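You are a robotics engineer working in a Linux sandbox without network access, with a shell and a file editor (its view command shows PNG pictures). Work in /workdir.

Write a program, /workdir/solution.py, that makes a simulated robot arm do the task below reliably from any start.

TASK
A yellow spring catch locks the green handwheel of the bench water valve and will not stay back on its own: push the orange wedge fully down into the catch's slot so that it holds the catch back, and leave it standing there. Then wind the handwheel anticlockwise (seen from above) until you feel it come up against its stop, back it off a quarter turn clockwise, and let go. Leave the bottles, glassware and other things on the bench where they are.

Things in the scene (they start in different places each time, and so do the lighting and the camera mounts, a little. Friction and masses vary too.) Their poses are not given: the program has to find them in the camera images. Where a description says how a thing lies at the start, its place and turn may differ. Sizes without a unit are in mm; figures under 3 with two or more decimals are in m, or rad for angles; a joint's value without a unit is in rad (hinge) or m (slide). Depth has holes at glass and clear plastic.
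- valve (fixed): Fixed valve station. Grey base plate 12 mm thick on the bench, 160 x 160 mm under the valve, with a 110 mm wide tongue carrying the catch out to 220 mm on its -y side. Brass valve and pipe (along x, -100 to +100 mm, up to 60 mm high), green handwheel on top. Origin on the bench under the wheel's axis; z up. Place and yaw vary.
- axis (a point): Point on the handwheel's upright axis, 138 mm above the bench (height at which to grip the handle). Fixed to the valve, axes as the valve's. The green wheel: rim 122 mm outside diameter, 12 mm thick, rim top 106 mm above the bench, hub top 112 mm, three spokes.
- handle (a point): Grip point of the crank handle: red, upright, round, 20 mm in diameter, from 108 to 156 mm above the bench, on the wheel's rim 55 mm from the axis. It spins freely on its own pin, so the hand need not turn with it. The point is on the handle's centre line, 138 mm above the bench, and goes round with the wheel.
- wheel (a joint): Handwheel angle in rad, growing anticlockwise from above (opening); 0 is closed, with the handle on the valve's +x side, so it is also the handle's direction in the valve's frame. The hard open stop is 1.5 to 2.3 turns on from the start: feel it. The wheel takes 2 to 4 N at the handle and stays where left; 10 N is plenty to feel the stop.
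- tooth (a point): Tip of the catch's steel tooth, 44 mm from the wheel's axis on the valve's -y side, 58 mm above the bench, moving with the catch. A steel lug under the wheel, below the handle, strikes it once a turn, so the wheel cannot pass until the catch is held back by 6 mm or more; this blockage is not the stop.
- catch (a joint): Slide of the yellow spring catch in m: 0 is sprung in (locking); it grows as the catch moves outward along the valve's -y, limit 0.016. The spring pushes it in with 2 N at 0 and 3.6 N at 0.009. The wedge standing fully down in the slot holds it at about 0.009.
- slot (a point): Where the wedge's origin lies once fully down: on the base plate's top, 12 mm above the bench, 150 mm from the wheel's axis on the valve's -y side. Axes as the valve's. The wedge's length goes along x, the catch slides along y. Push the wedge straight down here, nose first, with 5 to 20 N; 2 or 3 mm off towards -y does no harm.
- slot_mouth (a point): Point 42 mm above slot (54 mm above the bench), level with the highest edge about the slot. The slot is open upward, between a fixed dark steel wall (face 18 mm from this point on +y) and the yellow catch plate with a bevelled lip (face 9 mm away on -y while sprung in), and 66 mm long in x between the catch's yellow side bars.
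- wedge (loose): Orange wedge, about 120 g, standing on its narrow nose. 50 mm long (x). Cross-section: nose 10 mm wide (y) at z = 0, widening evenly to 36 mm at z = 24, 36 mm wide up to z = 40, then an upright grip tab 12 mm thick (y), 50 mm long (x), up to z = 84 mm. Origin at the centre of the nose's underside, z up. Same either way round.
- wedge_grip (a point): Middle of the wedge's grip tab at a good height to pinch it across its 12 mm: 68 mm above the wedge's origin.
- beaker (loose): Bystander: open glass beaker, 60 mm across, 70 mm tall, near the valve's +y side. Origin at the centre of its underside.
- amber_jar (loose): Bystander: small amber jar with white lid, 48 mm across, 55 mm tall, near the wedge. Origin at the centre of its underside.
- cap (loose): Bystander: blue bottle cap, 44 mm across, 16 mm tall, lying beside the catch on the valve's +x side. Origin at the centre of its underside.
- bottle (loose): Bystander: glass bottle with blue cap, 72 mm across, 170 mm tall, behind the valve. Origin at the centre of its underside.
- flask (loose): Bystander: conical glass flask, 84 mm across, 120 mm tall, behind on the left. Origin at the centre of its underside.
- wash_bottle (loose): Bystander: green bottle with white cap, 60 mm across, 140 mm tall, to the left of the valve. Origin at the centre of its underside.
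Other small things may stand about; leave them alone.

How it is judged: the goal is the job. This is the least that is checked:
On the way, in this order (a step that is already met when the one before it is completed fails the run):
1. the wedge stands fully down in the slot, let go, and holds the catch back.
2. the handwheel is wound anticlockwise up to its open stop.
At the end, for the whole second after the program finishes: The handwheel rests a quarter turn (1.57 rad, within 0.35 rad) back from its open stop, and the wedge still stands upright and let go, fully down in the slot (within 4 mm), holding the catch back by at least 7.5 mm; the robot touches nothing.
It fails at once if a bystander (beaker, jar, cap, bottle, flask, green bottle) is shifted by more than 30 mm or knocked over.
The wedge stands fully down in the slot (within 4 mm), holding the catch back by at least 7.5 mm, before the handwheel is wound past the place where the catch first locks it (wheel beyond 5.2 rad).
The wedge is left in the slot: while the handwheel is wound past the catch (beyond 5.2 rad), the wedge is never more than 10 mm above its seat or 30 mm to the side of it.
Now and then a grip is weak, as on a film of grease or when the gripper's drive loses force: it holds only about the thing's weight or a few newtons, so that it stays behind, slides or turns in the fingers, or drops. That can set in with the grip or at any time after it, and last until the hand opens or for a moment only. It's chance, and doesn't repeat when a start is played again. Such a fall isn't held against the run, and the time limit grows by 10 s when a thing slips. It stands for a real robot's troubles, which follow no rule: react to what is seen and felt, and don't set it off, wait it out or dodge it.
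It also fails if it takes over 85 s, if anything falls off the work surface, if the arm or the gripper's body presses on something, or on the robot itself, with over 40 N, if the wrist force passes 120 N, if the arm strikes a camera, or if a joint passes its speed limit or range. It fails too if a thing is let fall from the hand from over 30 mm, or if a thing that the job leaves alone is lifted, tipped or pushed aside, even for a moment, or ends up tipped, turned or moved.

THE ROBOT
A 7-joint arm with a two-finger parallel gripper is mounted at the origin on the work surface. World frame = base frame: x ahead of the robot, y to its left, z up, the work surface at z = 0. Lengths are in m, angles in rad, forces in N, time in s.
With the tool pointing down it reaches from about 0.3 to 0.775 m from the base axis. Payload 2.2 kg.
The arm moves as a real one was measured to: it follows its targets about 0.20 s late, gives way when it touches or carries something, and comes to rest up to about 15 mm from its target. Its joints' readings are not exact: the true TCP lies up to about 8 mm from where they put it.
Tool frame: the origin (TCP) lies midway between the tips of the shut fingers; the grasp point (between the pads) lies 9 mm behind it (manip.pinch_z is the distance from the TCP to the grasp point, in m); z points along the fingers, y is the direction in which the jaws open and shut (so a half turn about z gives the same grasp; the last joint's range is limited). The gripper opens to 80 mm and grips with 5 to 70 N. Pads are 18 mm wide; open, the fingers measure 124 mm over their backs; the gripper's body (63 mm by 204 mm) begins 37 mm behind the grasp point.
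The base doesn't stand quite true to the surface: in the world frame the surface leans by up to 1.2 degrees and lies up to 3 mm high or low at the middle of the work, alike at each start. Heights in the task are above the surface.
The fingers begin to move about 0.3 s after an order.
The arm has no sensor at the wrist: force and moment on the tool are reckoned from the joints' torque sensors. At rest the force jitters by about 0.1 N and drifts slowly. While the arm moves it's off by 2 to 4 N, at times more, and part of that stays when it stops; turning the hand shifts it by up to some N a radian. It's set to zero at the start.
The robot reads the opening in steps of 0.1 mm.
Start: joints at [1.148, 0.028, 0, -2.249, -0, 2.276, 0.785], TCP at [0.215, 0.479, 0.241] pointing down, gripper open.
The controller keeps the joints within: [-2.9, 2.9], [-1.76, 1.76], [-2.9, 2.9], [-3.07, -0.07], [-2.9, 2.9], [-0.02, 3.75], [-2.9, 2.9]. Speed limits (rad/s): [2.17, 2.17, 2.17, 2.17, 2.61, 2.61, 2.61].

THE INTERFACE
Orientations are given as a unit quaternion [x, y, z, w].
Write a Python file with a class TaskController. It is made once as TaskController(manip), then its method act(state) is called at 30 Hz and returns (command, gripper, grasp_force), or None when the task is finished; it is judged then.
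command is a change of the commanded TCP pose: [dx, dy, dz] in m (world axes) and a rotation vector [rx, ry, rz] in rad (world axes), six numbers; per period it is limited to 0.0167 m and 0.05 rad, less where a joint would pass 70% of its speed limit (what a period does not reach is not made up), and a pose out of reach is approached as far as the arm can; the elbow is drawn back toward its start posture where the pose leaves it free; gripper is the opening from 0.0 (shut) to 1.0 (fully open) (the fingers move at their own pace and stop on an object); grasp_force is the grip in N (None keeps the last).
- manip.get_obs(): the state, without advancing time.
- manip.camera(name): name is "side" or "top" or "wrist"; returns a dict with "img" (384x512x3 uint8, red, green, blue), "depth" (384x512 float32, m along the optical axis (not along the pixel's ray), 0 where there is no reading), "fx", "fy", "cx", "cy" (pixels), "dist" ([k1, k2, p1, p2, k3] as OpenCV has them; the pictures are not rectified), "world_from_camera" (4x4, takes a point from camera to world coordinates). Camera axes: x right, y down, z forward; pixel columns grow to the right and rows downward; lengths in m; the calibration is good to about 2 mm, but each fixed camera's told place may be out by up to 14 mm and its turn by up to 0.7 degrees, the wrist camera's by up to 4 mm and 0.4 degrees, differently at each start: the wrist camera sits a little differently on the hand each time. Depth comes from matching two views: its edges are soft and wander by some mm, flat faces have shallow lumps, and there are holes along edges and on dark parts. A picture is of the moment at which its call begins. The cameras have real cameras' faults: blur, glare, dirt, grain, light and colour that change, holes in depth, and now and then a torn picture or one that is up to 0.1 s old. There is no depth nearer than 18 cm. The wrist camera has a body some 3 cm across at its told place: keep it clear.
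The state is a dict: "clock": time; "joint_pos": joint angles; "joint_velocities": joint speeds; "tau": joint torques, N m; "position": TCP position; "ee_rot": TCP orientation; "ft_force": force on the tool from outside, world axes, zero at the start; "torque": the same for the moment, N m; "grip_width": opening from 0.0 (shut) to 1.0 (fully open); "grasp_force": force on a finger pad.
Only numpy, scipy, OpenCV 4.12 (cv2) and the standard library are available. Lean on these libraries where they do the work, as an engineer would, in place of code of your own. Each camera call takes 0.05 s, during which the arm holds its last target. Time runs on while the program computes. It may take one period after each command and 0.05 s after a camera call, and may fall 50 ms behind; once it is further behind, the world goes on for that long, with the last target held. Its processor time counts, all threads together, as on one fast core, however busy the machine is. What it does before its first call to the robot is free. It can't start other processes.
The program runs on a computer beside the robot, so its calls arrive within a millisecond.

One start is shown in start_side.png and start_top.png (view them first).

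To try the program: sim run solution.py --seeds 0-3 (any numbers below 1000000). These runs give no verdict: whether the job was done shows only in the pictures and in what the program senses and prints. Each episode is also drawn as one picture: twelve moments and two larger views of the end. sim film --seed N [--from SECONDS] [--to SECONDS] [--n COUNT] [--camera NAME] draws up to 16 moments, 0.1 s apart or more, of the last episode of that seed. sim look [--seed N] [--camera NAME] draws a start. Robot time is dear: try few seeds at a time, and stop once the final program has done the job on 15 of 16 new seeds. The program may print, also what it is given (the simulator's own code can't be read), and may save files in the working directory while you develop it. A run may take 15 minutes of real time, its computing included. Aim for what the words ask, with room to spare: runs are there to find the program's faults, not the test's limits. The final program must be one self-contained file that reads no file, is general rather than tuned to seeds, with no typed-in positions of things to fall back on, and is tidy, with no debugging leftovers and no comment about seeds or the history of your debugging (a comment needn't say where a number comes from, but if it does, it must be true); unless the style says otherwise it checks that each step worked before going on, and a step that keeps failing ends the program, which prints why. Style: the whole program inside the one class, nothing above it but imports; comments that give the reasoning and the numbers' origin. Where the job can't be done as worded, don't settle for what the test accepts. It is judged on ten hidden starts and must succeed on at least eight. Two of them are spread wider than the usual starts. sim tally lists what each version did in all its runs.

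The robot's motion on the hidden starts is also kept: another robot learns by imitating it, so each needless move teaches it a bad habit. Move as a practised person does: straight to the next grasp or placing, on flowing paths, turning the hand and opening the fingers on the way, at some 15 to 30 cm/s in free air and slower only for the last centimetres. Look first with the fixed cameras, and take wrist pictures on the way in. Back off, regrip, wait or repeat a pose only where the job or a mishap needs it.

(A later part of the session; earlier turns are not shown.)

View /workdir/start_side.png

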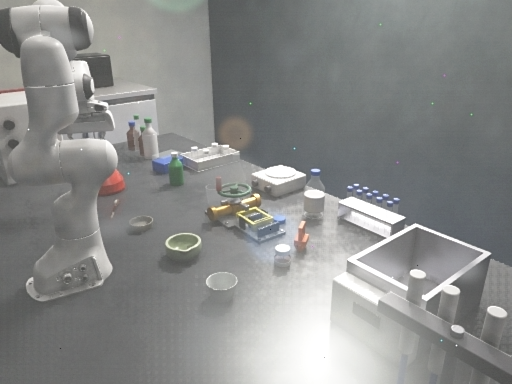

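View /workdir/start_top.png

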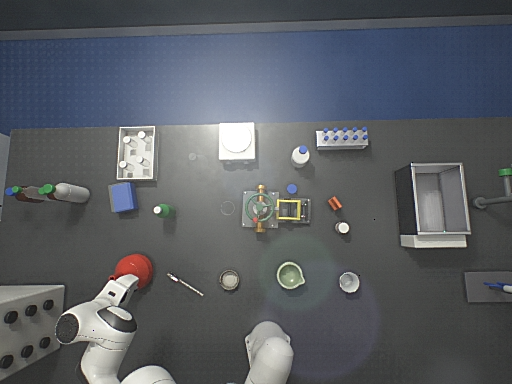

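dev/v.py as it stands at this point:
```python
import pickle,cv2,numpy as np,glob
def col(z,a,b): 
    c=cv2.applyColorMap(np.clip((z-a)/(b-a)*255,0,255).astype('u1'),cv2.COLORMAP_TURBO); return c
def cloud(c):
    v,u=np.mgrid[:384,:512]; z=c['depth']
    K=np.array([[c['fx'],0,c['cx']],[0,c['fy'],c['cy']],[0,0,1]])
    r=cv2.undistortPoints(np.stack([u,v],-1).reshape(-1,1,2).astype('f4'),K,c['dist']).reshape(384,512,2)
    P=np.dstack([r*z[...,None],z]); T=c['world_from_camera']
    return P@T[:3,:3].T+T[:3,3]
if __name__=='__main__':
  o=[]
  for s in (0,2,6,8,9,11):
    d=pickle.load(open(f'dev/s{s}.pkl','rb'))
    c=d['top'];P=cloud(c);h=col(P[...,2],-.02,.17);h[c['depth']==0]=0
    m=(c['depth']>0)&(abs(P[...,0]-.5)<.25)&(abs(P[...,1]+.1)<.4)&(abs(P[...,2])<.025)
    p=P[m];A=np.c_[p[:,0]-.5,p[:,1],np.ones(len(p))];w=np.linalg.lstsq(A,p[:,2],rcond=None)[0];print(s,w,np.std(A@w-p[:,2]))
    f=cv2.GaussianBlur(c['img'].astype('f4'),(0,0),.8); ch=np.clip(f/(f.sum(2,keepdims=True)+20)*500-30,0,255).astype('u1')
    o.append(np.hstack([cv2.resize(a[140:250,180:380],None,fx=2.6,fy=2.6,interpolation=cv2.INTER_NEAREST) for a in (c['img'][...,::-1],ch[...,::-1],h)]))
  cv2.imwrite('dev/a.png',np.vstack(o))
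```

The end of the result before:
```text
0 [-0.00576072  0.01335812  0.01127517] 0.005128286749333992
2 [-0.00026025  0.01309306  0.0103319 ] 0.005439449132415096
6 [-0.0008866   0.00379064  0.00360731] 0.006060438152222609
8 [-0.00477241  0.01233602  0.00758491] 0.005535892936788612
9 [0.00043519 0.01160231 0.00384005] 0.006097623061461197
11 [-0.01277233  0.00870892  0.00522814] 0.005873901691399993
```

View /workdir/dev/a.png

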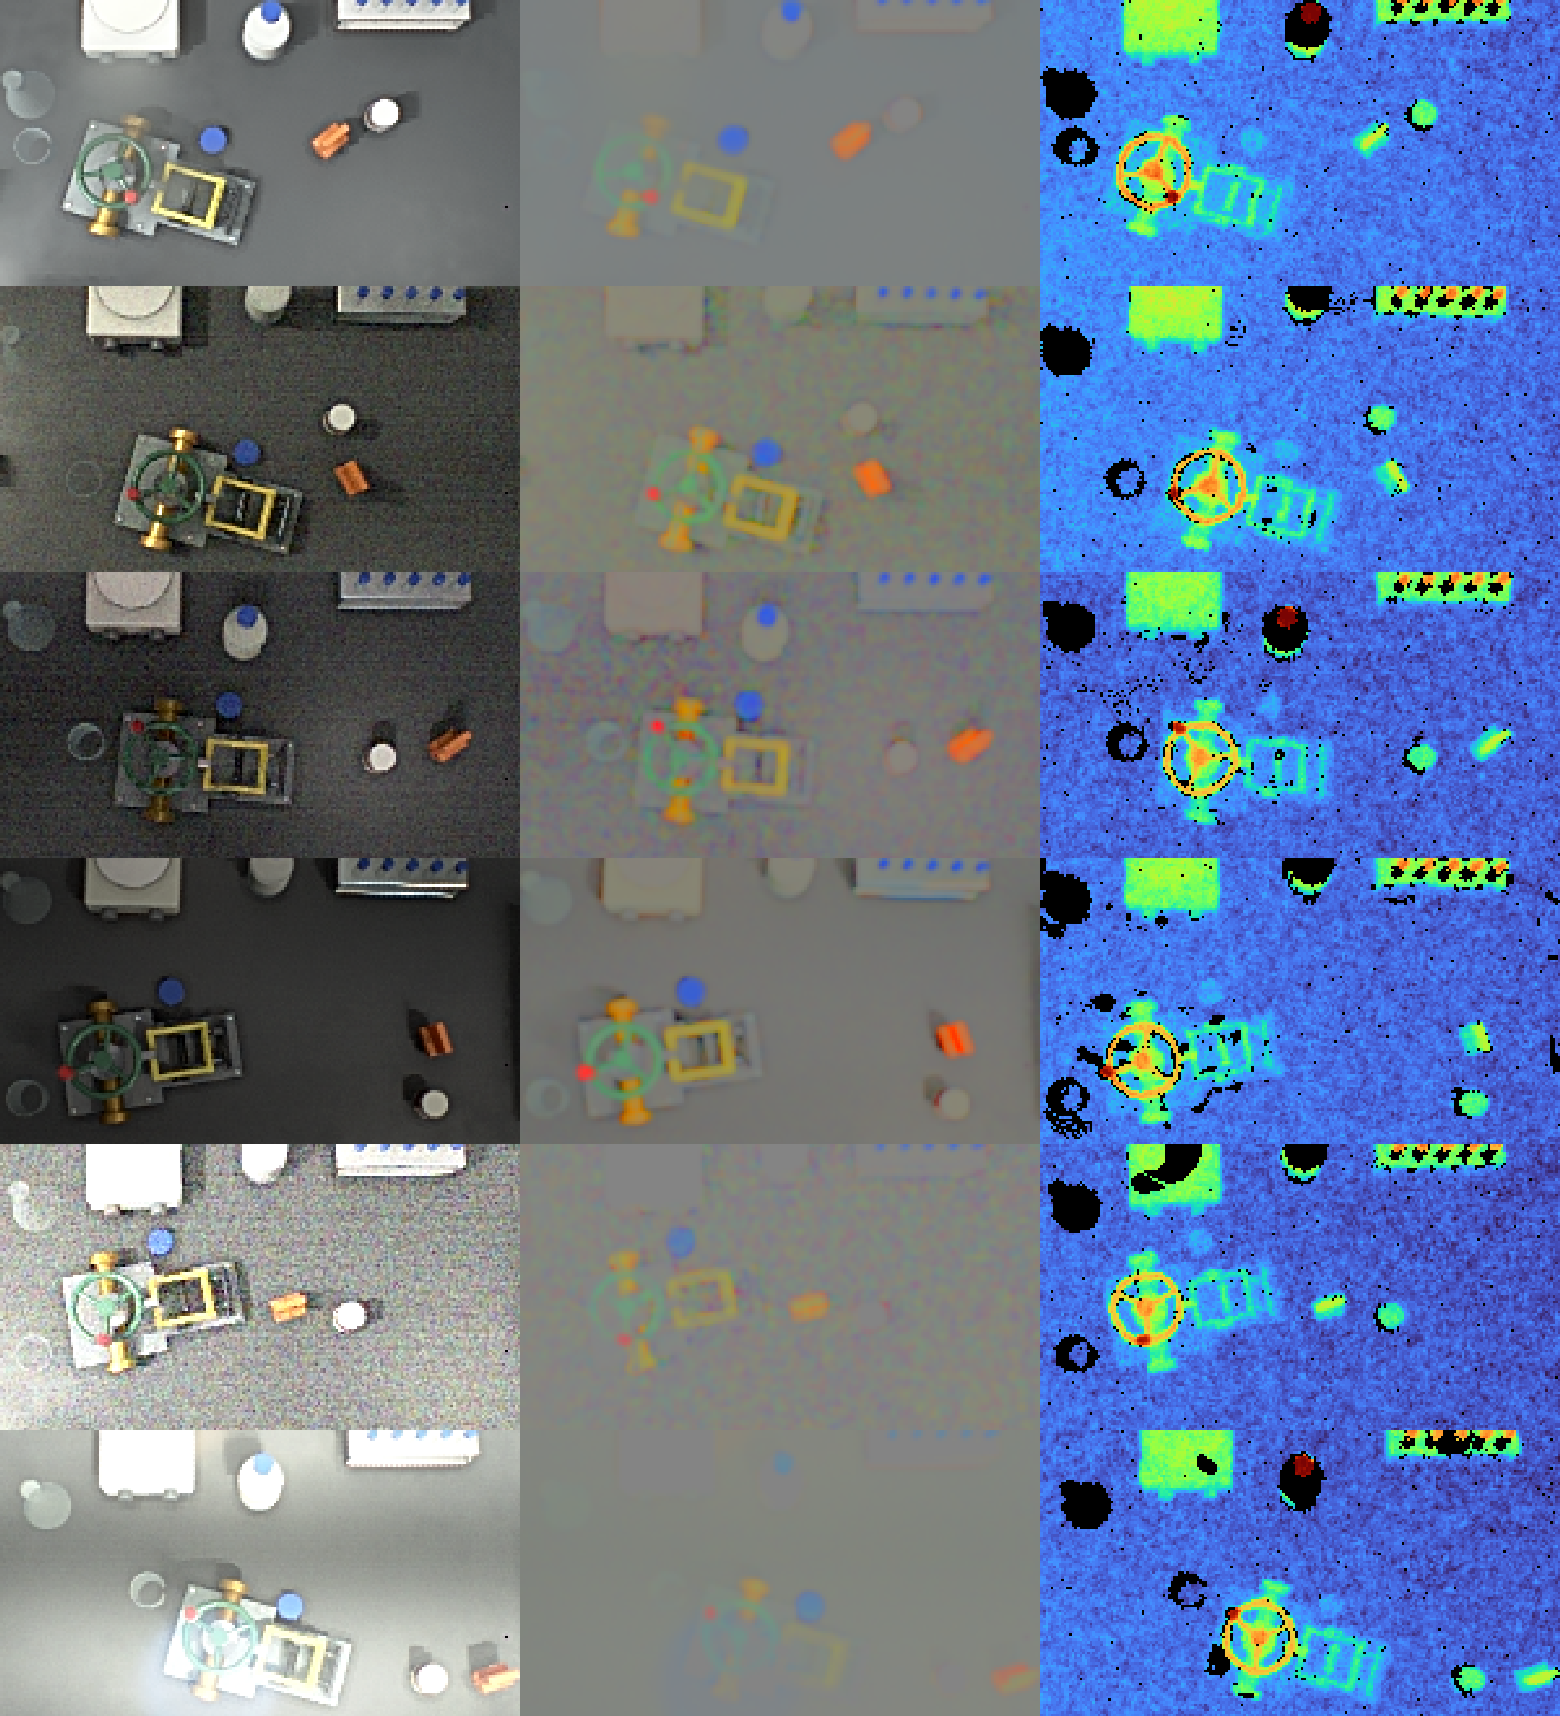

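```bash
cd /workdir; cat > dev/explore.py <<'E'
import numpy as np, pickle, cv2
from scipy.spatial.transform import Rotation as R
def down(y): return R.from_euler('z',y)*R.from_euler('x',np.pi)
class TaskController:
    def __init__(s,m):
        s.m=m; s.log=[]; s.pics=[]; s.g=s.run(); s.grip=1.
    def act(s,st):
        s.st=st
        if not s.log: s.p=st['position'].copy(); s.r=R.from_quat(st['ee_rot'])
        try: p,r=next(s.g)
        except StopIteration:
            pickle.dump((s.log,s.pics),open('/workdir/dev/ex.pkl','wb')); return None
        d=p-s.p; n=np.linalg.norm(d); d*=min(1,.0166/max(n,1e-9)); w=(r*s.r.inv()).as_rotvec(); w*=min(1,.049/max(np.linalg.norm(w),1e-9))
        s.p=s.p+d; s.r=R.from_rotvec(w)*s.r
        s.log.append((st,s.p.copy(),s.r.as_quat()))
        return np.r_[d,w],s.grip,40
    def pic(s,tag):
        o=s.m.get_obs(); c=s.m.camera('wrist'); s.pics.append((tag,o,c))
    def go(s,p,yaw,T,pics=0,hold=.8):
        p0=s.p.copy(); r0=s.r; w=(down(yaw)*r0.inv()).as_rotvec(); t0=s.st['clock']; last=t0
        while True:
            u=min(1,(s.st['clock']-t0)/T); k=u*u*(3-2*u)
            if pics and s.st['clock']-last>pics: s.pic('mv'); last=s.st['clock']
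            yield p0+(np.array(p)-p0)*k, R.from_rotvec(w*k)*r0
            if s.st['clock']-t0>T+hold: break
    def run(s):
        yield from s.go([.5,-.05,.24],-.25,2.6,.4); s.pic('a')
        yield from s.go([.48,-.14,.16],-.25,1.); s.pic('b')
        yield from s.go([.58,-.36,.19],-.8,1.4); s.pic('c')
        s.grip=.6
        yield from s.go([.58,-.36,.14],-.8,.8); s.pic('d')
        s.grip=0
        yield from s.go([.5,0,.25],-.25,1.8); s.pic('e')
        t0=s.st['clock']
        while s.st['clock']-t0<5:
            t=s.st['clock']-t0; a=2*t-1+np.exp(-2*t)
            yield np.array([.445+.055*np.cos(a),.055*np.sin(a),.25]),down(-.25)
E
sim run dev/explore.py --seeds 0; cat > dev/v2.py <<'E'
import sys; sys.path.insert(0,'dev')
from v import *
from scipy.spatial.transform import Rotation as R
log,pics=pickle.load(open('dev/ex.pkl','rb'))
np.set_printoptions(precision=1,suppress=True,linewidth=200)
for st,p,q in log[::5]:
    print('%.2f'%st['clock'],p*1e3,(st['position']-p)*1e3,np.degrees((R.from_quat(st['ee_rot'])*R.from_quat(q).inv()).as_rotvec()),st['ft_force'],round(st['grip_width'],2))
o=[]
for t,st,c in pics[-8:]:
    P=cloud(c);h=col(P[...,2],-.02,.17);h[c['depth']==0]=0
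    o.append(np.hstack([c['img'][...,::-1],h]))
    T=np.eye(4);T[:3,:3]=R.from_quat(st['ee_rot']).as_matrix();T[:3,3]=st['position']
    X=np.linalg.inv(T)@c['world_from_camera'];print(t,X[:3,3]*1e3,R.from_matrix(X[:3,:3]).as_euler('zyx',degrees=True))
cv2.imwrite('dev/a.png',np.vstack([np.hstack(o[k:k+2]) for k in range(0,8,2)]))
E
python3 dev/v2.py
```

View /workdir/dev/a.png

```text
seed 0: ran (18.02 s)
  peaks (forces smoothed over 0.04 s; joint_speed as a share of its limit): {'wrist_N': 1.92, 'joint_speed': 0.36}
seed 0 drawn, picture: /workdir/pics/film_8_0.png
1 run
0.00 [215.3 478.6 240.6] [0. 0. 0.] [0. 0. 0.] [0. 0. 0.] 1.0
0.17 [218.7 472.4 240.6] [-3.4  6.2  0. ] [-0.   0.   0.9] [0. 0. 0.] 1.0
0.33 [228.2 454.8 240.6] [-11.6  22.2  -1. ] [-0.1  0.1  3.4] [-1.3 -0.5  0.5] 1.0
0.55 [248.2 417.7 240.6] [-18.7  43.3  -5.6] [-0.8  0.4  6.5] [-0.7 -0.4 -1.5] 1.0
0.72 [268.3 380.3 240.5] [-23.1  57.   -6.5] [-1.1  0.8  8.2] [-0.6  2.  -2.2] 1.0
0.93 [294.6 331.4 240.5] [-19.5  56.1  -5.5] [-1.   1.3  8.7] [ 1.7 -0.4 -1.5] 1.0
1.10 [325.1 274.8 240.4] [-29.8  74.2  -4.3] [-0.8  1.5 10.8] [ 1.   1.2 -1. ] 1.0
1.27 [352.2 224.5 240.3] [-28.1  71.6  -4.2] [-0.9  1.5 10.8] [ 3.2 -1.2  0.3] 1.0
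1.48 [387.6 158.8 240.3] [-31.9  72.9  -2.9] [-0.4  1.5 11.6] [ 3.  -0.4 -1.3] 1.0
1.65 [413.8 110.1 240.2] [-31.9  68.8  -2.2] [-0.2  1.3 10.8] [ 7.1 -0.9 -1.6] 1.0
1.87 [444.8  52.4 240.1] [-35.8  59.6  -2.5] [ 0.5  1.  10.1] [ 5.1 -2.8 -1.9] 1.0
2.03 [465.3  14.4 240.1] [-37.1  54.1   0.3] [0.8 0.5 9. ] [ 5.4 -2.8 -2. ] 1.0
2.25 [485.9 -23.8 240. ] [-31.7  37.    2.3] [0.1 0.  7.5] [ 4.4 -6.  -0.7] 1.0
2.42 [496.  -42.5 240. ] [-25.8  27.4   1.9] [-0.  -0.1  5.7] [ 4.8 -6.  -1.8] 1.0
2.63 [500. -50. 240.] [-13.1   6.8   0.3] [-0.3 -0.1  2.5] [ 7.1 -7.6 -1.1] 1.0
2.80 [500. -50. 240.] [-7.3 -1.4 -1.4] [-0.5 -0.   1.2] [ 6.  -7.5 -1.5] 1.0
3.02 [500. -50. 240.] [-5.  -1.2 -2.2] [-0.5  0.   1.1] [ 5.9 -7.5 -1.2] 1.0
3.18 [500. -50. 240.] [-4.8 -0.7 -2.1] [-0.6 -0.   1.1] [ 6.4 -7.7 -1.5] 1.0
3.35 [500. -50. 240.] [-4.8 -0.8 -1.9] [-0.6 -0.   1.1] [ 6.4 -7.7 -1.3] 1.0
3.62 [498.2 -58.  232.9] [-3.   6.9  5.3] [-0.6 -0.   1. ] [ 6.1 -7.3 -1.3] 1.0
3.78 [494.4 -75.4 217.5] [-0.  20.3 18.3] [-0.7  0.2  0.5] [ 6.4 -6.6 -0.8] 1.0
3.95 [489.5 -97.3 198. ] [ 3.6 28.1 28. ] [-0.8  0.5 -0.2] [ 5.3 -6.4 -0. ] 1.0
4.12 [ 484.7 -118.6  179. ] [ 4.3 28.2 28.6] [-0.7  0.7 -0.5] [ 6.3 -6.6 -0.2] 1.0
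4.28 [ 481.2 -134.5  164.9] [ 2.4 21.7 22.3] [-0.7  0.8 -0.5] [ 6.8 -6.9 -1.2] 1.0
4.45 [ 480. -140.  160.] [-0.9  8.4 10.4] [-0.6  1.  -0.6] [ 5.8 -7.7 -2.6] 1.0
4.62 [ 480. -140.  160.] [-3.  -1.1  1.1] [-0.7  1.1 -0.6] [ 5.1 -8.  -0.8] 1.0
4.78 [ 480. -140.  160.] [-2.6 -0.8 -0.6] [-0.6  1.1 -0.5] [ 5.  -7.9 -0.5] 1.0
4.95 [ 480. -140.  160.] [-2.   0.8 -0.8] [-0.5  1.  -0.3] [ 5.  -7.9 -1.1] 1.0
5.12 [ 480. -140.  160.] [-1.9  1.  -1. ] [-0.5  1.  -0.3] [ 4.7 -8.2 -1. ] 1.0
5.33 [ 481.  -142.2  160.3] [-2.9  3.2 -1.5] [-0.3  1.  -0. ] [ 4.7 -8.2 -0.9] 1.0
5.50 [ 488.4 -158.5  162.5] [-10.5  18.7  -3.8] [-0.3  0.9  2.2] [ 4.8 -7.6 -1.2] 1.0
5.67 [ 501.3 -186.9  166.4] [-21.2  36.6  -4.9] [-0.4  0.5  5.1] [ 5.3 -6.7 -1.3] 1.0
5.83 [ 517.6 -222.7  171.3] [-27.8  48.   -4. ] [-0.7 -0.5  7.4] [ 5.1 -5.9 -1.7] 1.0
6.00 [ 535.3 -261.8  176.6] [-32.1  53.7  -3.3] [-0.7 -0.8  8.4] [ 5.9 -6.8 -1. ] 1.0
6.17 [ 552.5 -299.4  181.7] [-33.3  53.4  -2.4] [-0.8 -0.8  8.4] [ 5.9 -8.  -1. ] 1.0
6.33 [ 567.  -331.3  186.1] [-31.4  47.2  -1.4] [-0.9 -0.7  7.5] [ 5.5 -8.7 -0.8] 1.0
6.50 [ 576.8 -353.   189. ] [-26.1  34.9  -0.5] [-0.9 -0.5  5.8] [  4.  -10.7   0.2] 1.0
6.67 [ 580. -360.  190.] [-17.5  15.6   0.3] [-1.  -0.3  3.3] [ 4.6 -9.9 -0.3] 1.0
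6.83 [ 580. -360.  190.] [-9.8  2.2 -0.6] [-1.1 -0.1  1.5] [  3.4 -10.4  -1.5] 1.0
7.00 [ 580. -360.  190.] [-5.3  1.1 -2.4] [-0.8 -0.2  1.1] [  2.6 -10.   -1.1] 1.0
7.17 [ 580. -360.  190.] [-3.1  2.6 -2.6] [-0.5 -0.3  0.9] [  2.7 -10.1  -0.6] 1.0
7.33 [ 580. -360.  190.] [-2.3  3.  -2.5] [-0.2 -0.6  0.7] [  3.  -10.5  -1.3] 1.0
7.55 [ 580.  -360.   188.5] [-1.9  3.1 -1.3] [ 0.1 -0.7  0.6] [  3.5 -10.5  -1.2] 1.0
7.72 [ 580.  -360.   178.4] [-1.9  3.2  8.3] [ 0.2 -0.7  0.6] [  4.  -10.4  -1.2] 1.0
7.88 [ 580.  -360.   163.4] [-2.7  4.1 18.5] [ 0.4 -0.4  0.6] [  4.9 -10.4   0.3] 0.96
8.05 [ 580. -360.  149.] [-3.8  4.7 20.8] [0.8 0.1 0.6] [  5.5 -10.2   0.1] 0.76
8.22 [ 580.  -360.   140.6] [-3.4  4.2 13.6] [0.9 0.3 0.6] [  4.6 -10.9   0.3] 0.61
8.38 [ 580. -360.  140.] [-3.2  4.   1.5] [0.9 0.4 0.6] [  3.7 -11.9   0.8] 0.6
8.55 [ 580. -360.  140.] [-3.1  3.9 -2.4] [0.9 0.5 0.6] [  4.1 -11.6   0.8] 0.6
8.72 [ 580. -360.  140.] [-2.9  3.8 -2.5] [0.8 0.4 0.6] [  4.2 -11.8   0.8] 0.6
8.88 [ 580. -360.  140.] [-2.9  3.7 -2.6] [0.8 0.4 0.6] [  4.1 -11.7   0.8] 0.6
9.05 [ 580. -360.  140.] [-2.9  3.7 -2.8] [0.8 0.4 0.6] [  4.  -11.9   0.9] 0.6
9.27 [ 577.7 -349.5  143.2] [-0.5 -6.7 -6.2] [ 0.8  0.4 -0.4] [  3.9 -12.    1.2] 0.6
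9.43 [ 572.1 -324.5  150.9] [  6.9 -28.4 -13.9] [ 0.8  0.4 -2. ] [  3.4 -13.1  -0.2] 0.6
9.60 [ 564. -288.  162.] [ 16.4 -49.1 -22.8] [ 1.   0.4 -3.6] [  4.4 -14.1  -0.9] 0.44
9.77 [ 554.2 -243.7  175.5] [ 24.1 -62.4 -27.6] [ 1.1  0.5 -4.8] [  4.2 -13.7  -1.1] 0.24
9.93 [ 543.3 -195.   190.4] [ 29.8 -67.3 -28.4] [ 1.3  0.6 -5.3] [  4.6 -12.6   0.7] 0.04
10.10 [ 532.3 -145.2  205.6] [ 31.9 -66.5 -27.3] [ 1.4  0.8 -5.4] [ 6.3 -9.4  0.7] 0.01
10.27 [521.7 -97.8 220.1] [ 30.9 -61.4 -25.3] [ 1.4  0.8 -5.1] [  5.9 -11.7  -1.5] 0.01
10.43 [512.5 -56.3 232.8] [ 28.3 -52.6 -22.5] [ 1.3  0.6 -4.5] [ 6.1 -8.8 -1.5] 0.01
10.60 [505.3 -23.9 242.7] [ 24.4 -40.7 -18.9] [ 1.   0.1 -3.4] [ 6.  -8.5 -0.3] 0.01
10.77 [501.   -4.3 248.7] [ 18.2 -25.4 -13.9] [ 0.6 -0.1 -1.9] [ 5.  -7.6 -0. ] 0.01
10.93 [500.   0. 250.] [11.4 -7.3 -7.3] [ 0.2 -0.2 -0.1] [ 5.2 -6.8 -1.2] 0.01
11.10 [500.   0. 250.] [ 7.4  0.6 -3.9] [ 0.1 -0.3  0.7] [ 5.7 -7.6 -1.8] 0.01
11.27 [500.   0. 250.] [ 6.2  0.3 -4.2] [ 0.1 -0.2  0.7] [ 5.2 -7.7 -2. ] 0.01
11.43 [500.   0. 250.] [ 5.9 -0.7 -4.6] [ 0.1 -0.2  0.6] [ 5.1 -7.3 -2.2] 0.01
11.60 [500.   0. 250.] [ 5.8 -0.7 -4.6] [ 0.1 -0.2  0.6] [ 5.1 -7.3 -2.1] 0.01
11.82 [500.    1.4 250. ] [ 5.9 -1.9 -4.5] [ 0.1 -0.2  0.6] [ 5.3 -7.4 -2.2] 0.01
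11.98 [499.5   7.4 250. ] [ 6.3 -7.2 -4.5] [ 0.1 -0.2  0.6] [ 5.4 -7.9 -2.3] 0.01
12.15 [497.4  16.6 250. ] [  8.3 -12.3  -4.6] [ 0.1 -0.2  0.8] [ 5.9 -8.5 -2.1] 0.01
12.32 [492.6  27.6 250. ] [ 12.2 -14.7  -5.3] [ 0.1 -0.1  0.8] [ 5.1 -7.1 -1.7] 0.01
12.48 [484.3  38.5 250. ] [ 17.4 -15.1  -5.9] [0.1 0.1 0.9] [ 6.3 -7.5 -0.9] 0.01
12.65 [472.4  47.7 250. ] [ 22.9 -13.6  -6.2] [-0.   0.2  0.9] [ 6.8 -7.  -1.1] 0.01
12.82 [457.6  53.5 250. ] [ 27.6 -10.1  -6.2] [-0.3  0.4  1. ] [ 7.7 -6.3 -1.1] 0.01
12.98 [441.   54.9 250. ] [30.7 -4.8 -6.1] [-0.5  0.6  1.1] [ 7.7 -8.1 -0.6] 0.01
13.15 [424.4  51.  250. ] [31.4  2.3 -5.9] [-0.6  0.8  1.1] [ 7.8 -7.2 -0.6] 0.01
13.32 [409.5  42.  250. ] [29.6  9.5 -5.6] [-0.8  0.9  1. ] [ 5.6 -8.3 -0.6] 0.01
13.48 [398.   28.6 250. ] [25.1 15.4 -5.2] [-0.9  0.9  0.3] [ 3.9 -6.3 -0.7] 0.01
13.65 [391.3  12.1 250. ] [18.3 20.7 -4.8] [-0.8  0.8 -0.5] [ 5.1 -8.2 -1.7] 0.01
13.82 [390.3  -5.8 250. ] [ 9.8 25.3 -4.2] [-0.3  0.7 -0.8] [ 6.2 -7.2 -1.1] 0.01
13.98 [395.1 -23.2 250. ] [ 0.4 27.2 -3.4] [ 0.2  0.5 -0.9] [ 4.  -5.7  0.2] 0.01
14.15 [405.4 -38.1 250. ] [-10.3  24.6  -3. ] [ 0.4  0.4 -1. ] [ 5.  -5.6 -0.8] 0.01
14.32 [419.9 -48.9 250. ] [-23.2  20.   -1.7] [ 0.5  0.3 -1. ] [ 4.  -6.7 -0.4] 0.01
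14.48 [437.2 -54.4 250. ] [-31.1  14.4   0.9] [ 0.6  0.  -1. ] [ 4.5 -8.1 -0.2] 0.01
14.65 [455.4 -54.  250. ] [-34.1   7.2   2.1] [ 0.5 -0.1 -1. ] [ 4.7 -8.4 -1.9] 0.01
14.82 [472.5 -47.6 250. ] [-33.5  -1.9   1.9] [ 0.4 -0.1 -1. ] [ 4.9 -7.9 -1.1] 0.01
14.98 [486.5 -36.1 250. ] [-29.8 -13.3   1. ] [ 0.2 -0.1 -0.7] [ 4.7 -8.  -1.4] 0.01
15.15 [496.  -20.5 250. ] [-23.  -21.7  -0.1] [ 0.  -0.1  0.3] [ 3.5 -8.8 -0.3] 0.01
15.32 [499.9  -2.7 250. ] [-14.2 -25.6  -1.2] [-0.1 -0.2  0.7] [ 5.4 -9.3 -0.2] 0.01
15.48 [497.8  15.4 250. ] [ -4.5 -25.9  -2.2] [-0.2 -0.2  0.8] [ 4.2 -8.8 -0.8] 0.01
15.65 [489.9  31.8 250. ] [  5.  -23.9  -2.9] [-0.2 -0.1  0.9] [ 7.5 -8.8 -1.8] 0.01
15.82 [477.   44.8 250. ] [ 17.1 -19.6  -3.1] [-0.3 -0.1  1. ] [ 6.6 -7.5 -1.5] 0.01
15.98 [460.6  52.7 250. ] [ 27.8 -13.3  -5.5] [-0.4  0.2  1. ] [ 6.5 -5.8 -1.3] 0.01
16.15 [442.5  54.9 250. ] [33.1 -6.1 -7. ] [-0.6  0.6  1.1] [ 6.2 -6.4 -1.6] 0.01
16.32 [424.6  51.1 250. ] [34.   1.6 -6.6] [-0.7  0.8  1.1] [ 5.4 -6.6 -0.1] 0.01
16.48 [409.   41.6 250. ] [31.4  9.3 -5.7] [-0.8  0.9  1. ] [ 6.9 -6.3 -1.2] 0.01
16.65 [397.4  27.6 250. ] [25.8 17.3 -5.2] [-0.9  0.9  0.5] [ 6.1 -5.4 -1.6] 0.01
mv [ 77.2  -6.5 -92. ] [ 90.  -20.7  -0.1]
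mv [ 77.2  -6.5 -92. ] [ 90.  -20.7  -0.1]
mv [ 77.2  -6.5 -92. ] [ 90.  -20.7  -0.1]
a [ 77.2  -6.5 -92. ] [ 90.  -20.7  -0.1]
b [ 77.2  -6.5 -92. ] [ 90.  -20.7  -0.1]
c [ 77.2  -6.5 -92. ] [ 90.  -20.7  -0.1]
d [ 77.2  -6.5 -92. ] [ 90.  -20.7  -0.1]
e [ 77.2  -6.5 -92. ] [ 90.  -20.7  -0.1]
```

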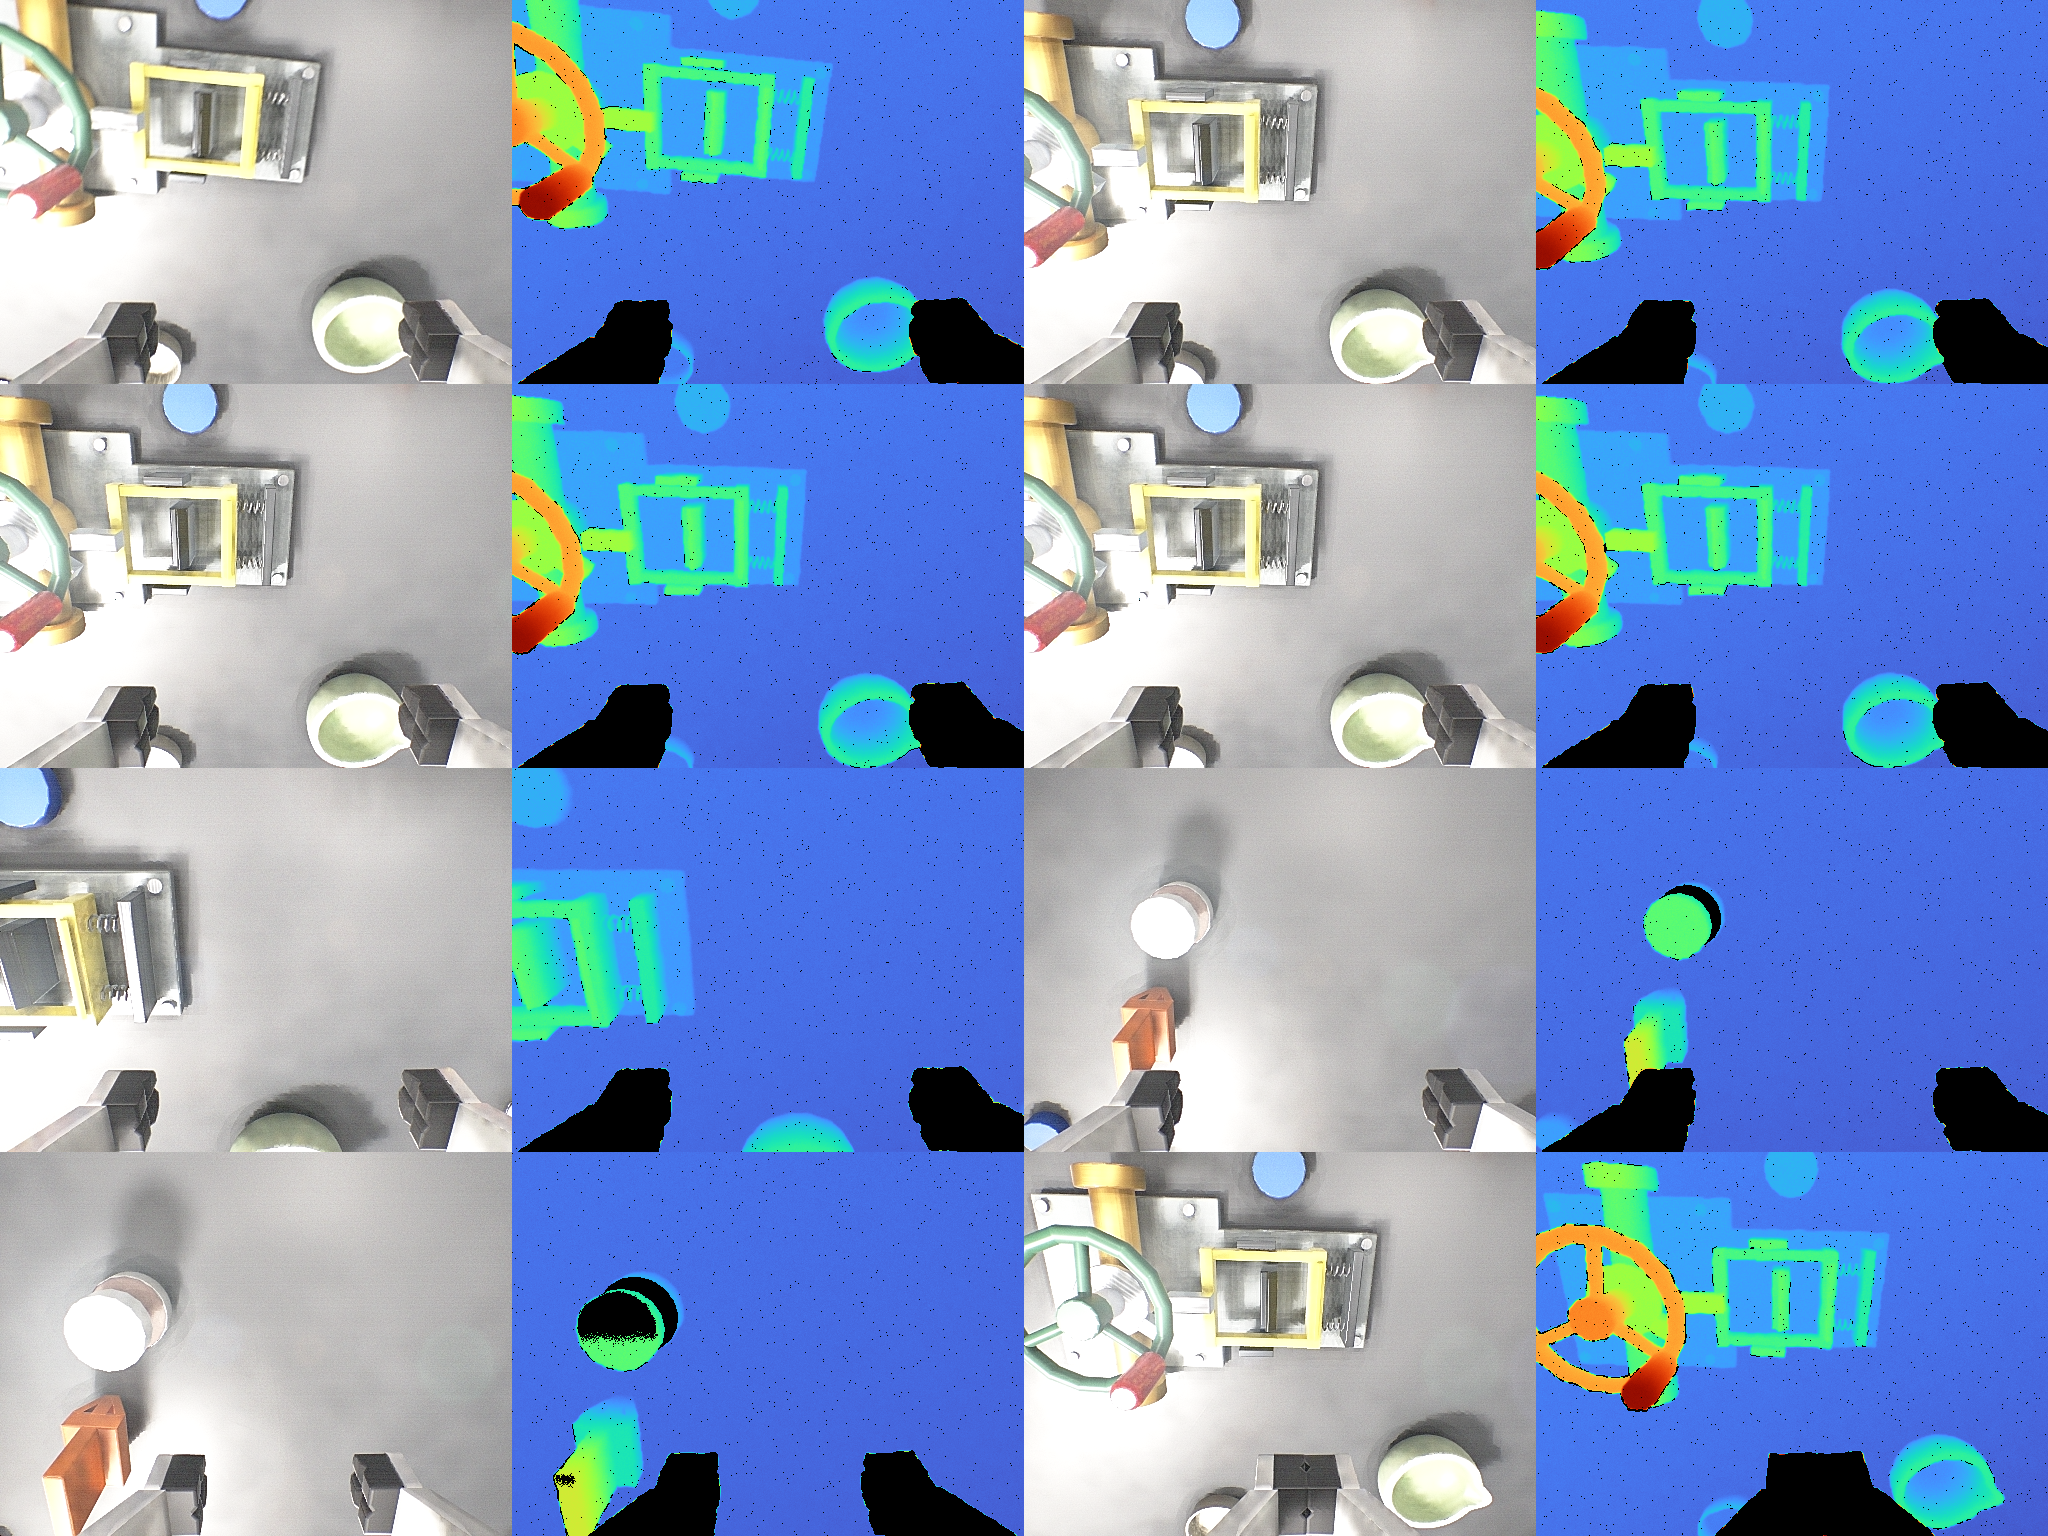

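```bash
cd /workdir; cat > dev/v3.py <<'E'
import sys; sys.path.insert(0,'dev')
from v import *
from scipy.optimize import least_squares
log,pics=pickle.load(open('dev/ex.pkl','rb'))
np.set_printoptions(precision=4,suppress=True,linewidth=200)
out=[]
for t,st,c in pics:
    P=cloud(c)[c['depth']>0]
    p=P[abs(P[:,2])<.012]
    for k in (.004,.002,.002):
        A=np.c_[p[:,0]-.5,p[:,1],np.ones(len(p))];w=np.linalg.lstsq(A,p[:,2],rcond=None)[0];p=p[abs(A@w-p[:,2])<k]
    h=P[:,2]-np.c_[P[:,0]-.5,P[:,1],np.ones(len(P))]@w
    r=P[(h>.099)&(h<.109)][:,:2]
    s=None
    if len(r)>300:
        s=least_squares(lambda c:np.linalg.norm(r-c,axis=1)-.055,[.52,.04],loss='cauchy',f_scale=.004).x
    print(t,st['clock'],w,s,len(r))
    if t=='e' or t=='a': out.append((P,h,s))
ims=[]
for P,h,s in out:
    s=out[-1][2]
    q=P[:,:2]-s
    m=(h>.04)&(h<.058)&(np.linalg.norm(q,axis=1)>.09)&(q[:,1]<-.05)&(abs(q[:,0])<.1)
    best=max(np.arange(-.5,.1,.002),key=lambda a:(np.histogram(q[m]@[np.cos(a),np.sin(a)],np.arange(-.1,.1,.002))[0]**2).sum()+(np.histogram(q[m]@[-np.sin(a),np.cos(a)],np.arange(-.3,0,.002))[0]**2).sum())
    print(best)
    x=q@[np.cos(best),np.sin(best)];y=q@[-np.sin(best),np.cos(best)]
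    im=np.zeros((660,1300,3),'u1');C=col(h[:,None],0,.12)[:,0]
    for i in np.argsort(h): cv2.circle(im,(int((.08-y[i])*4000),int((.08-x[i])*4000)),2,C[i].tolist(),-1)
    for g in range(-240,90,10): cv2.line(im,((80-g)*4,0),((80-g)*4,660 if g%50==0 else 12),(255,255,255),1)
    for g in (-50,0,50): cv2.line(im,(0,(80-g)*4),(1300,(80-g)*4),(255,255,255),1)
    ims.append(im)
    print('y profile',[(g,int(1e3*np.median(h[k]))) for g in range(-224,-70,2) if (k:=(abs(x)<.02)&(abs(y*1e3-g)<1)).sum()])
    print('x profile',[(g,int(1e3*np.median(h[k]))) for g in range(-60,60,2) if (k:=(abs(y+.15)<.006)&(abs(x*1e3-g)<1)).sum()])
cv2.imwrite('dev/a.png',np.vstack(ims))
E
python3 dev/v3.py
```

View /workdir/dev/a.png

```text
mv 0.4333 [0.0067 0.0233 0.0034] [0.2325 0.5033] 1812
mv 0.85 [0.0082 0.0224 0.0044] None 206
mv 1.2667 [0.0112 0.02   0.0063] None 1
mv 1.6833 [0.014  0.0155 0.0078] [0.5536 0.1457] 1994
mv 2.1 [0.0156 0.0104 0.0082] [0.4819 0.126 ] 4847
mv 2.5167 [0.0154 0.0069 0.0075] [0.5638 0.0369] 4376
mv 2.9333 [0.0152 0.006  0.0072] [0.5475 0.0314] 2969
mv 3.35 [0.0152 0.006  0.0072] [0.5475 0.0316] 3057
a 3.4333 [0.0152 0.006  0.0072] [0.5494 0.0315] 3032
b 5.25 [0.0133 0.0041 0.0066] None 7
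c 7.4667 [ 0.0113 -0.0037  0.0022] None 13
d 9.0833 [ 0.0122 -0.0029  0.0023] None 0
e 11.7 [0.016  0.0068 0.0073] [0.5637 0.071 ] 7129
-0.2619999999999998
y profile [(-224, 0), (-222, 0), (-220, 0), (-218, 0), (-216, 0), (-214, 0), (-212, 0), (-210, 0), (-208, 0), (-206, 0), (-204, 0), (-202, 0), (-200, 0), (-198, 0), (-196, 0), (-194, 0), (-192, 0), (-190, 0), (-188, 0), (-186, 0), (-184, 0), (-182, 0), (-180, 0), (-178, 0), (-176, 0), (-174, 0), (-172, 0), (-170, 0), (-168, 0), (-166, 0), (-164, 0), (-162, 4), (-160, 10), (-158, 11), (-156, 12), (-154, 12), (-152, 12), (-150, 12), (-148, 12), (-146, 13), (-144, 27), (-142, 41), (-140, 41), (-138, 41), (-136, 33), (-134, 13), (-132, 12), (-130, 12), (-128, 12), (-126, 12), (-124, 12), (-122, 12), (-120, 12), (-118, 12), (-116, 12), (-114, 12), (-112, 35), (-110, 47), (-108, 49), (-106, 51), (-104, 48), (-102, 46), (-100, 42), (-98, 26), (-96, 13), (-94, 12), (-92, 12), (-90, 12), (-88, 12), (-86, 12), (-84, 12), (-82, 12), (-80, 12), (-78, 12), (-76, 12), (-74, 26), (-72, 42)]
x profile [(-60, 11), (-58, 12), (-56, 11), (-54, 11), (-52, 11), (-50, 11), (-48, 12), (-46, 11), (-44, 12), (-42, 11), (-40, 12), (-38, 12), (-36, 12), (-34, 12), (-32, 12), (-30, 12), (-28, 12), (-26, 12), (-24, 11), (-22, 12), (-20, 12), (-18, 11), (-16, 12), (-14, 12), (-12, 12), (-10, 12), (-8, 12), (-6, 11), (-4, 12), (-2, 12), (0, 12), (2, 12), (4, 12), (6, 12), (8, 12), (10, 12), (12, 14), (14, 15), (16, 15), (18, 15), (20, 12), (22, 12), (24, 7), (26, 0), (28, 0), (30, 0), (32, 0), (34, 0), (36, 0), (38, 0), (40, 0), (42, 0), (44, 0), (46, 0), (48, 0), (50, 0), (52, 0), (54, 0), (56, 0), (58, 0)]
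-0.2559999999999998
y profile [(-224, 0), (-222, 0), (-220, 0), (-218, 0), (-216, 0), (-214, 0), (-212, 0), (-210, 0), (-208, 0), (-206, 0), (-204, 0), (-202, 0), (-200, 0), (-198, 0), (-196, 0), (-194, 0), (-192, 0), (-190, 0), (-188, 0), (-186, 0), (-184, 0), (-182, 0), (-180, 0), (-178, 0), (-176, 0), (-174, 0), (-172, 0), (-170, 0), (-168, 0), (-166, 0), (-164, 1), (-162, 5), (-160, 9), (-158, 12), (-156, 12), (-154, 12), (-152, 12), (-150, 15), (-148, 16), (-146, 13), (-144, 34), (-142, 40), (-140, 41), (-138, 41), (-136, 36), (-134, 18), (-132, 12), (-130, 12), (-128, 12), (-126, 12), (-124, 12), (-122, 12), (-120, 12), (-118, 13), (-116, 14), (-114, 13), (-112, 39), (-110, 48), (-108, 50), (-106, 51), (-104, 49), (-102, 47), (-100, 37), (-98, 12), (-96, 12), (-94, 12), (-92, 12), (-90, 12), (-88, 12), (-86, 12), (-84, 12), (-82, 12), (-80, 12), (-78, 12), (-76, 12), (-74, 15), (-72, 43)]
x profile [(-60, 12), (-58, 11), (-56, 12), (-54, 11), (-52, 12), (-50, 12), (-48, 12), (-46, 12), (-44, 11), (-42, 11), (-40, 12), (-38, 12), (-36, 12), (-34, 12), (-32, 12), (-30, 12), (-28, 12), (-26, 11), (-24, 12), (-22, 12), (-20, 12), (-18, 12), (-16, 12), (-14, 12), (-12, 12), (-10, 12), (-8, 12), (-6, 11), (-4, 12), (-2, 12), (0, 12), (2, 11), (4, 12), (6, 12), (8, 12), (10, 12), (12, 14), (14, 15), (16, 15), (18, 15), (20, 13), (22, 11), (24, 10), (26, 0), (28, 0), (30, 0), (32, 0), (34, 0), (36, 0), (38, 0), (40, 0), (42, 0), (44, 0), (46, 0), (48, 0), (50, 0), (52, 0), (54, 0), (56, 0), (58, 0)]
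```

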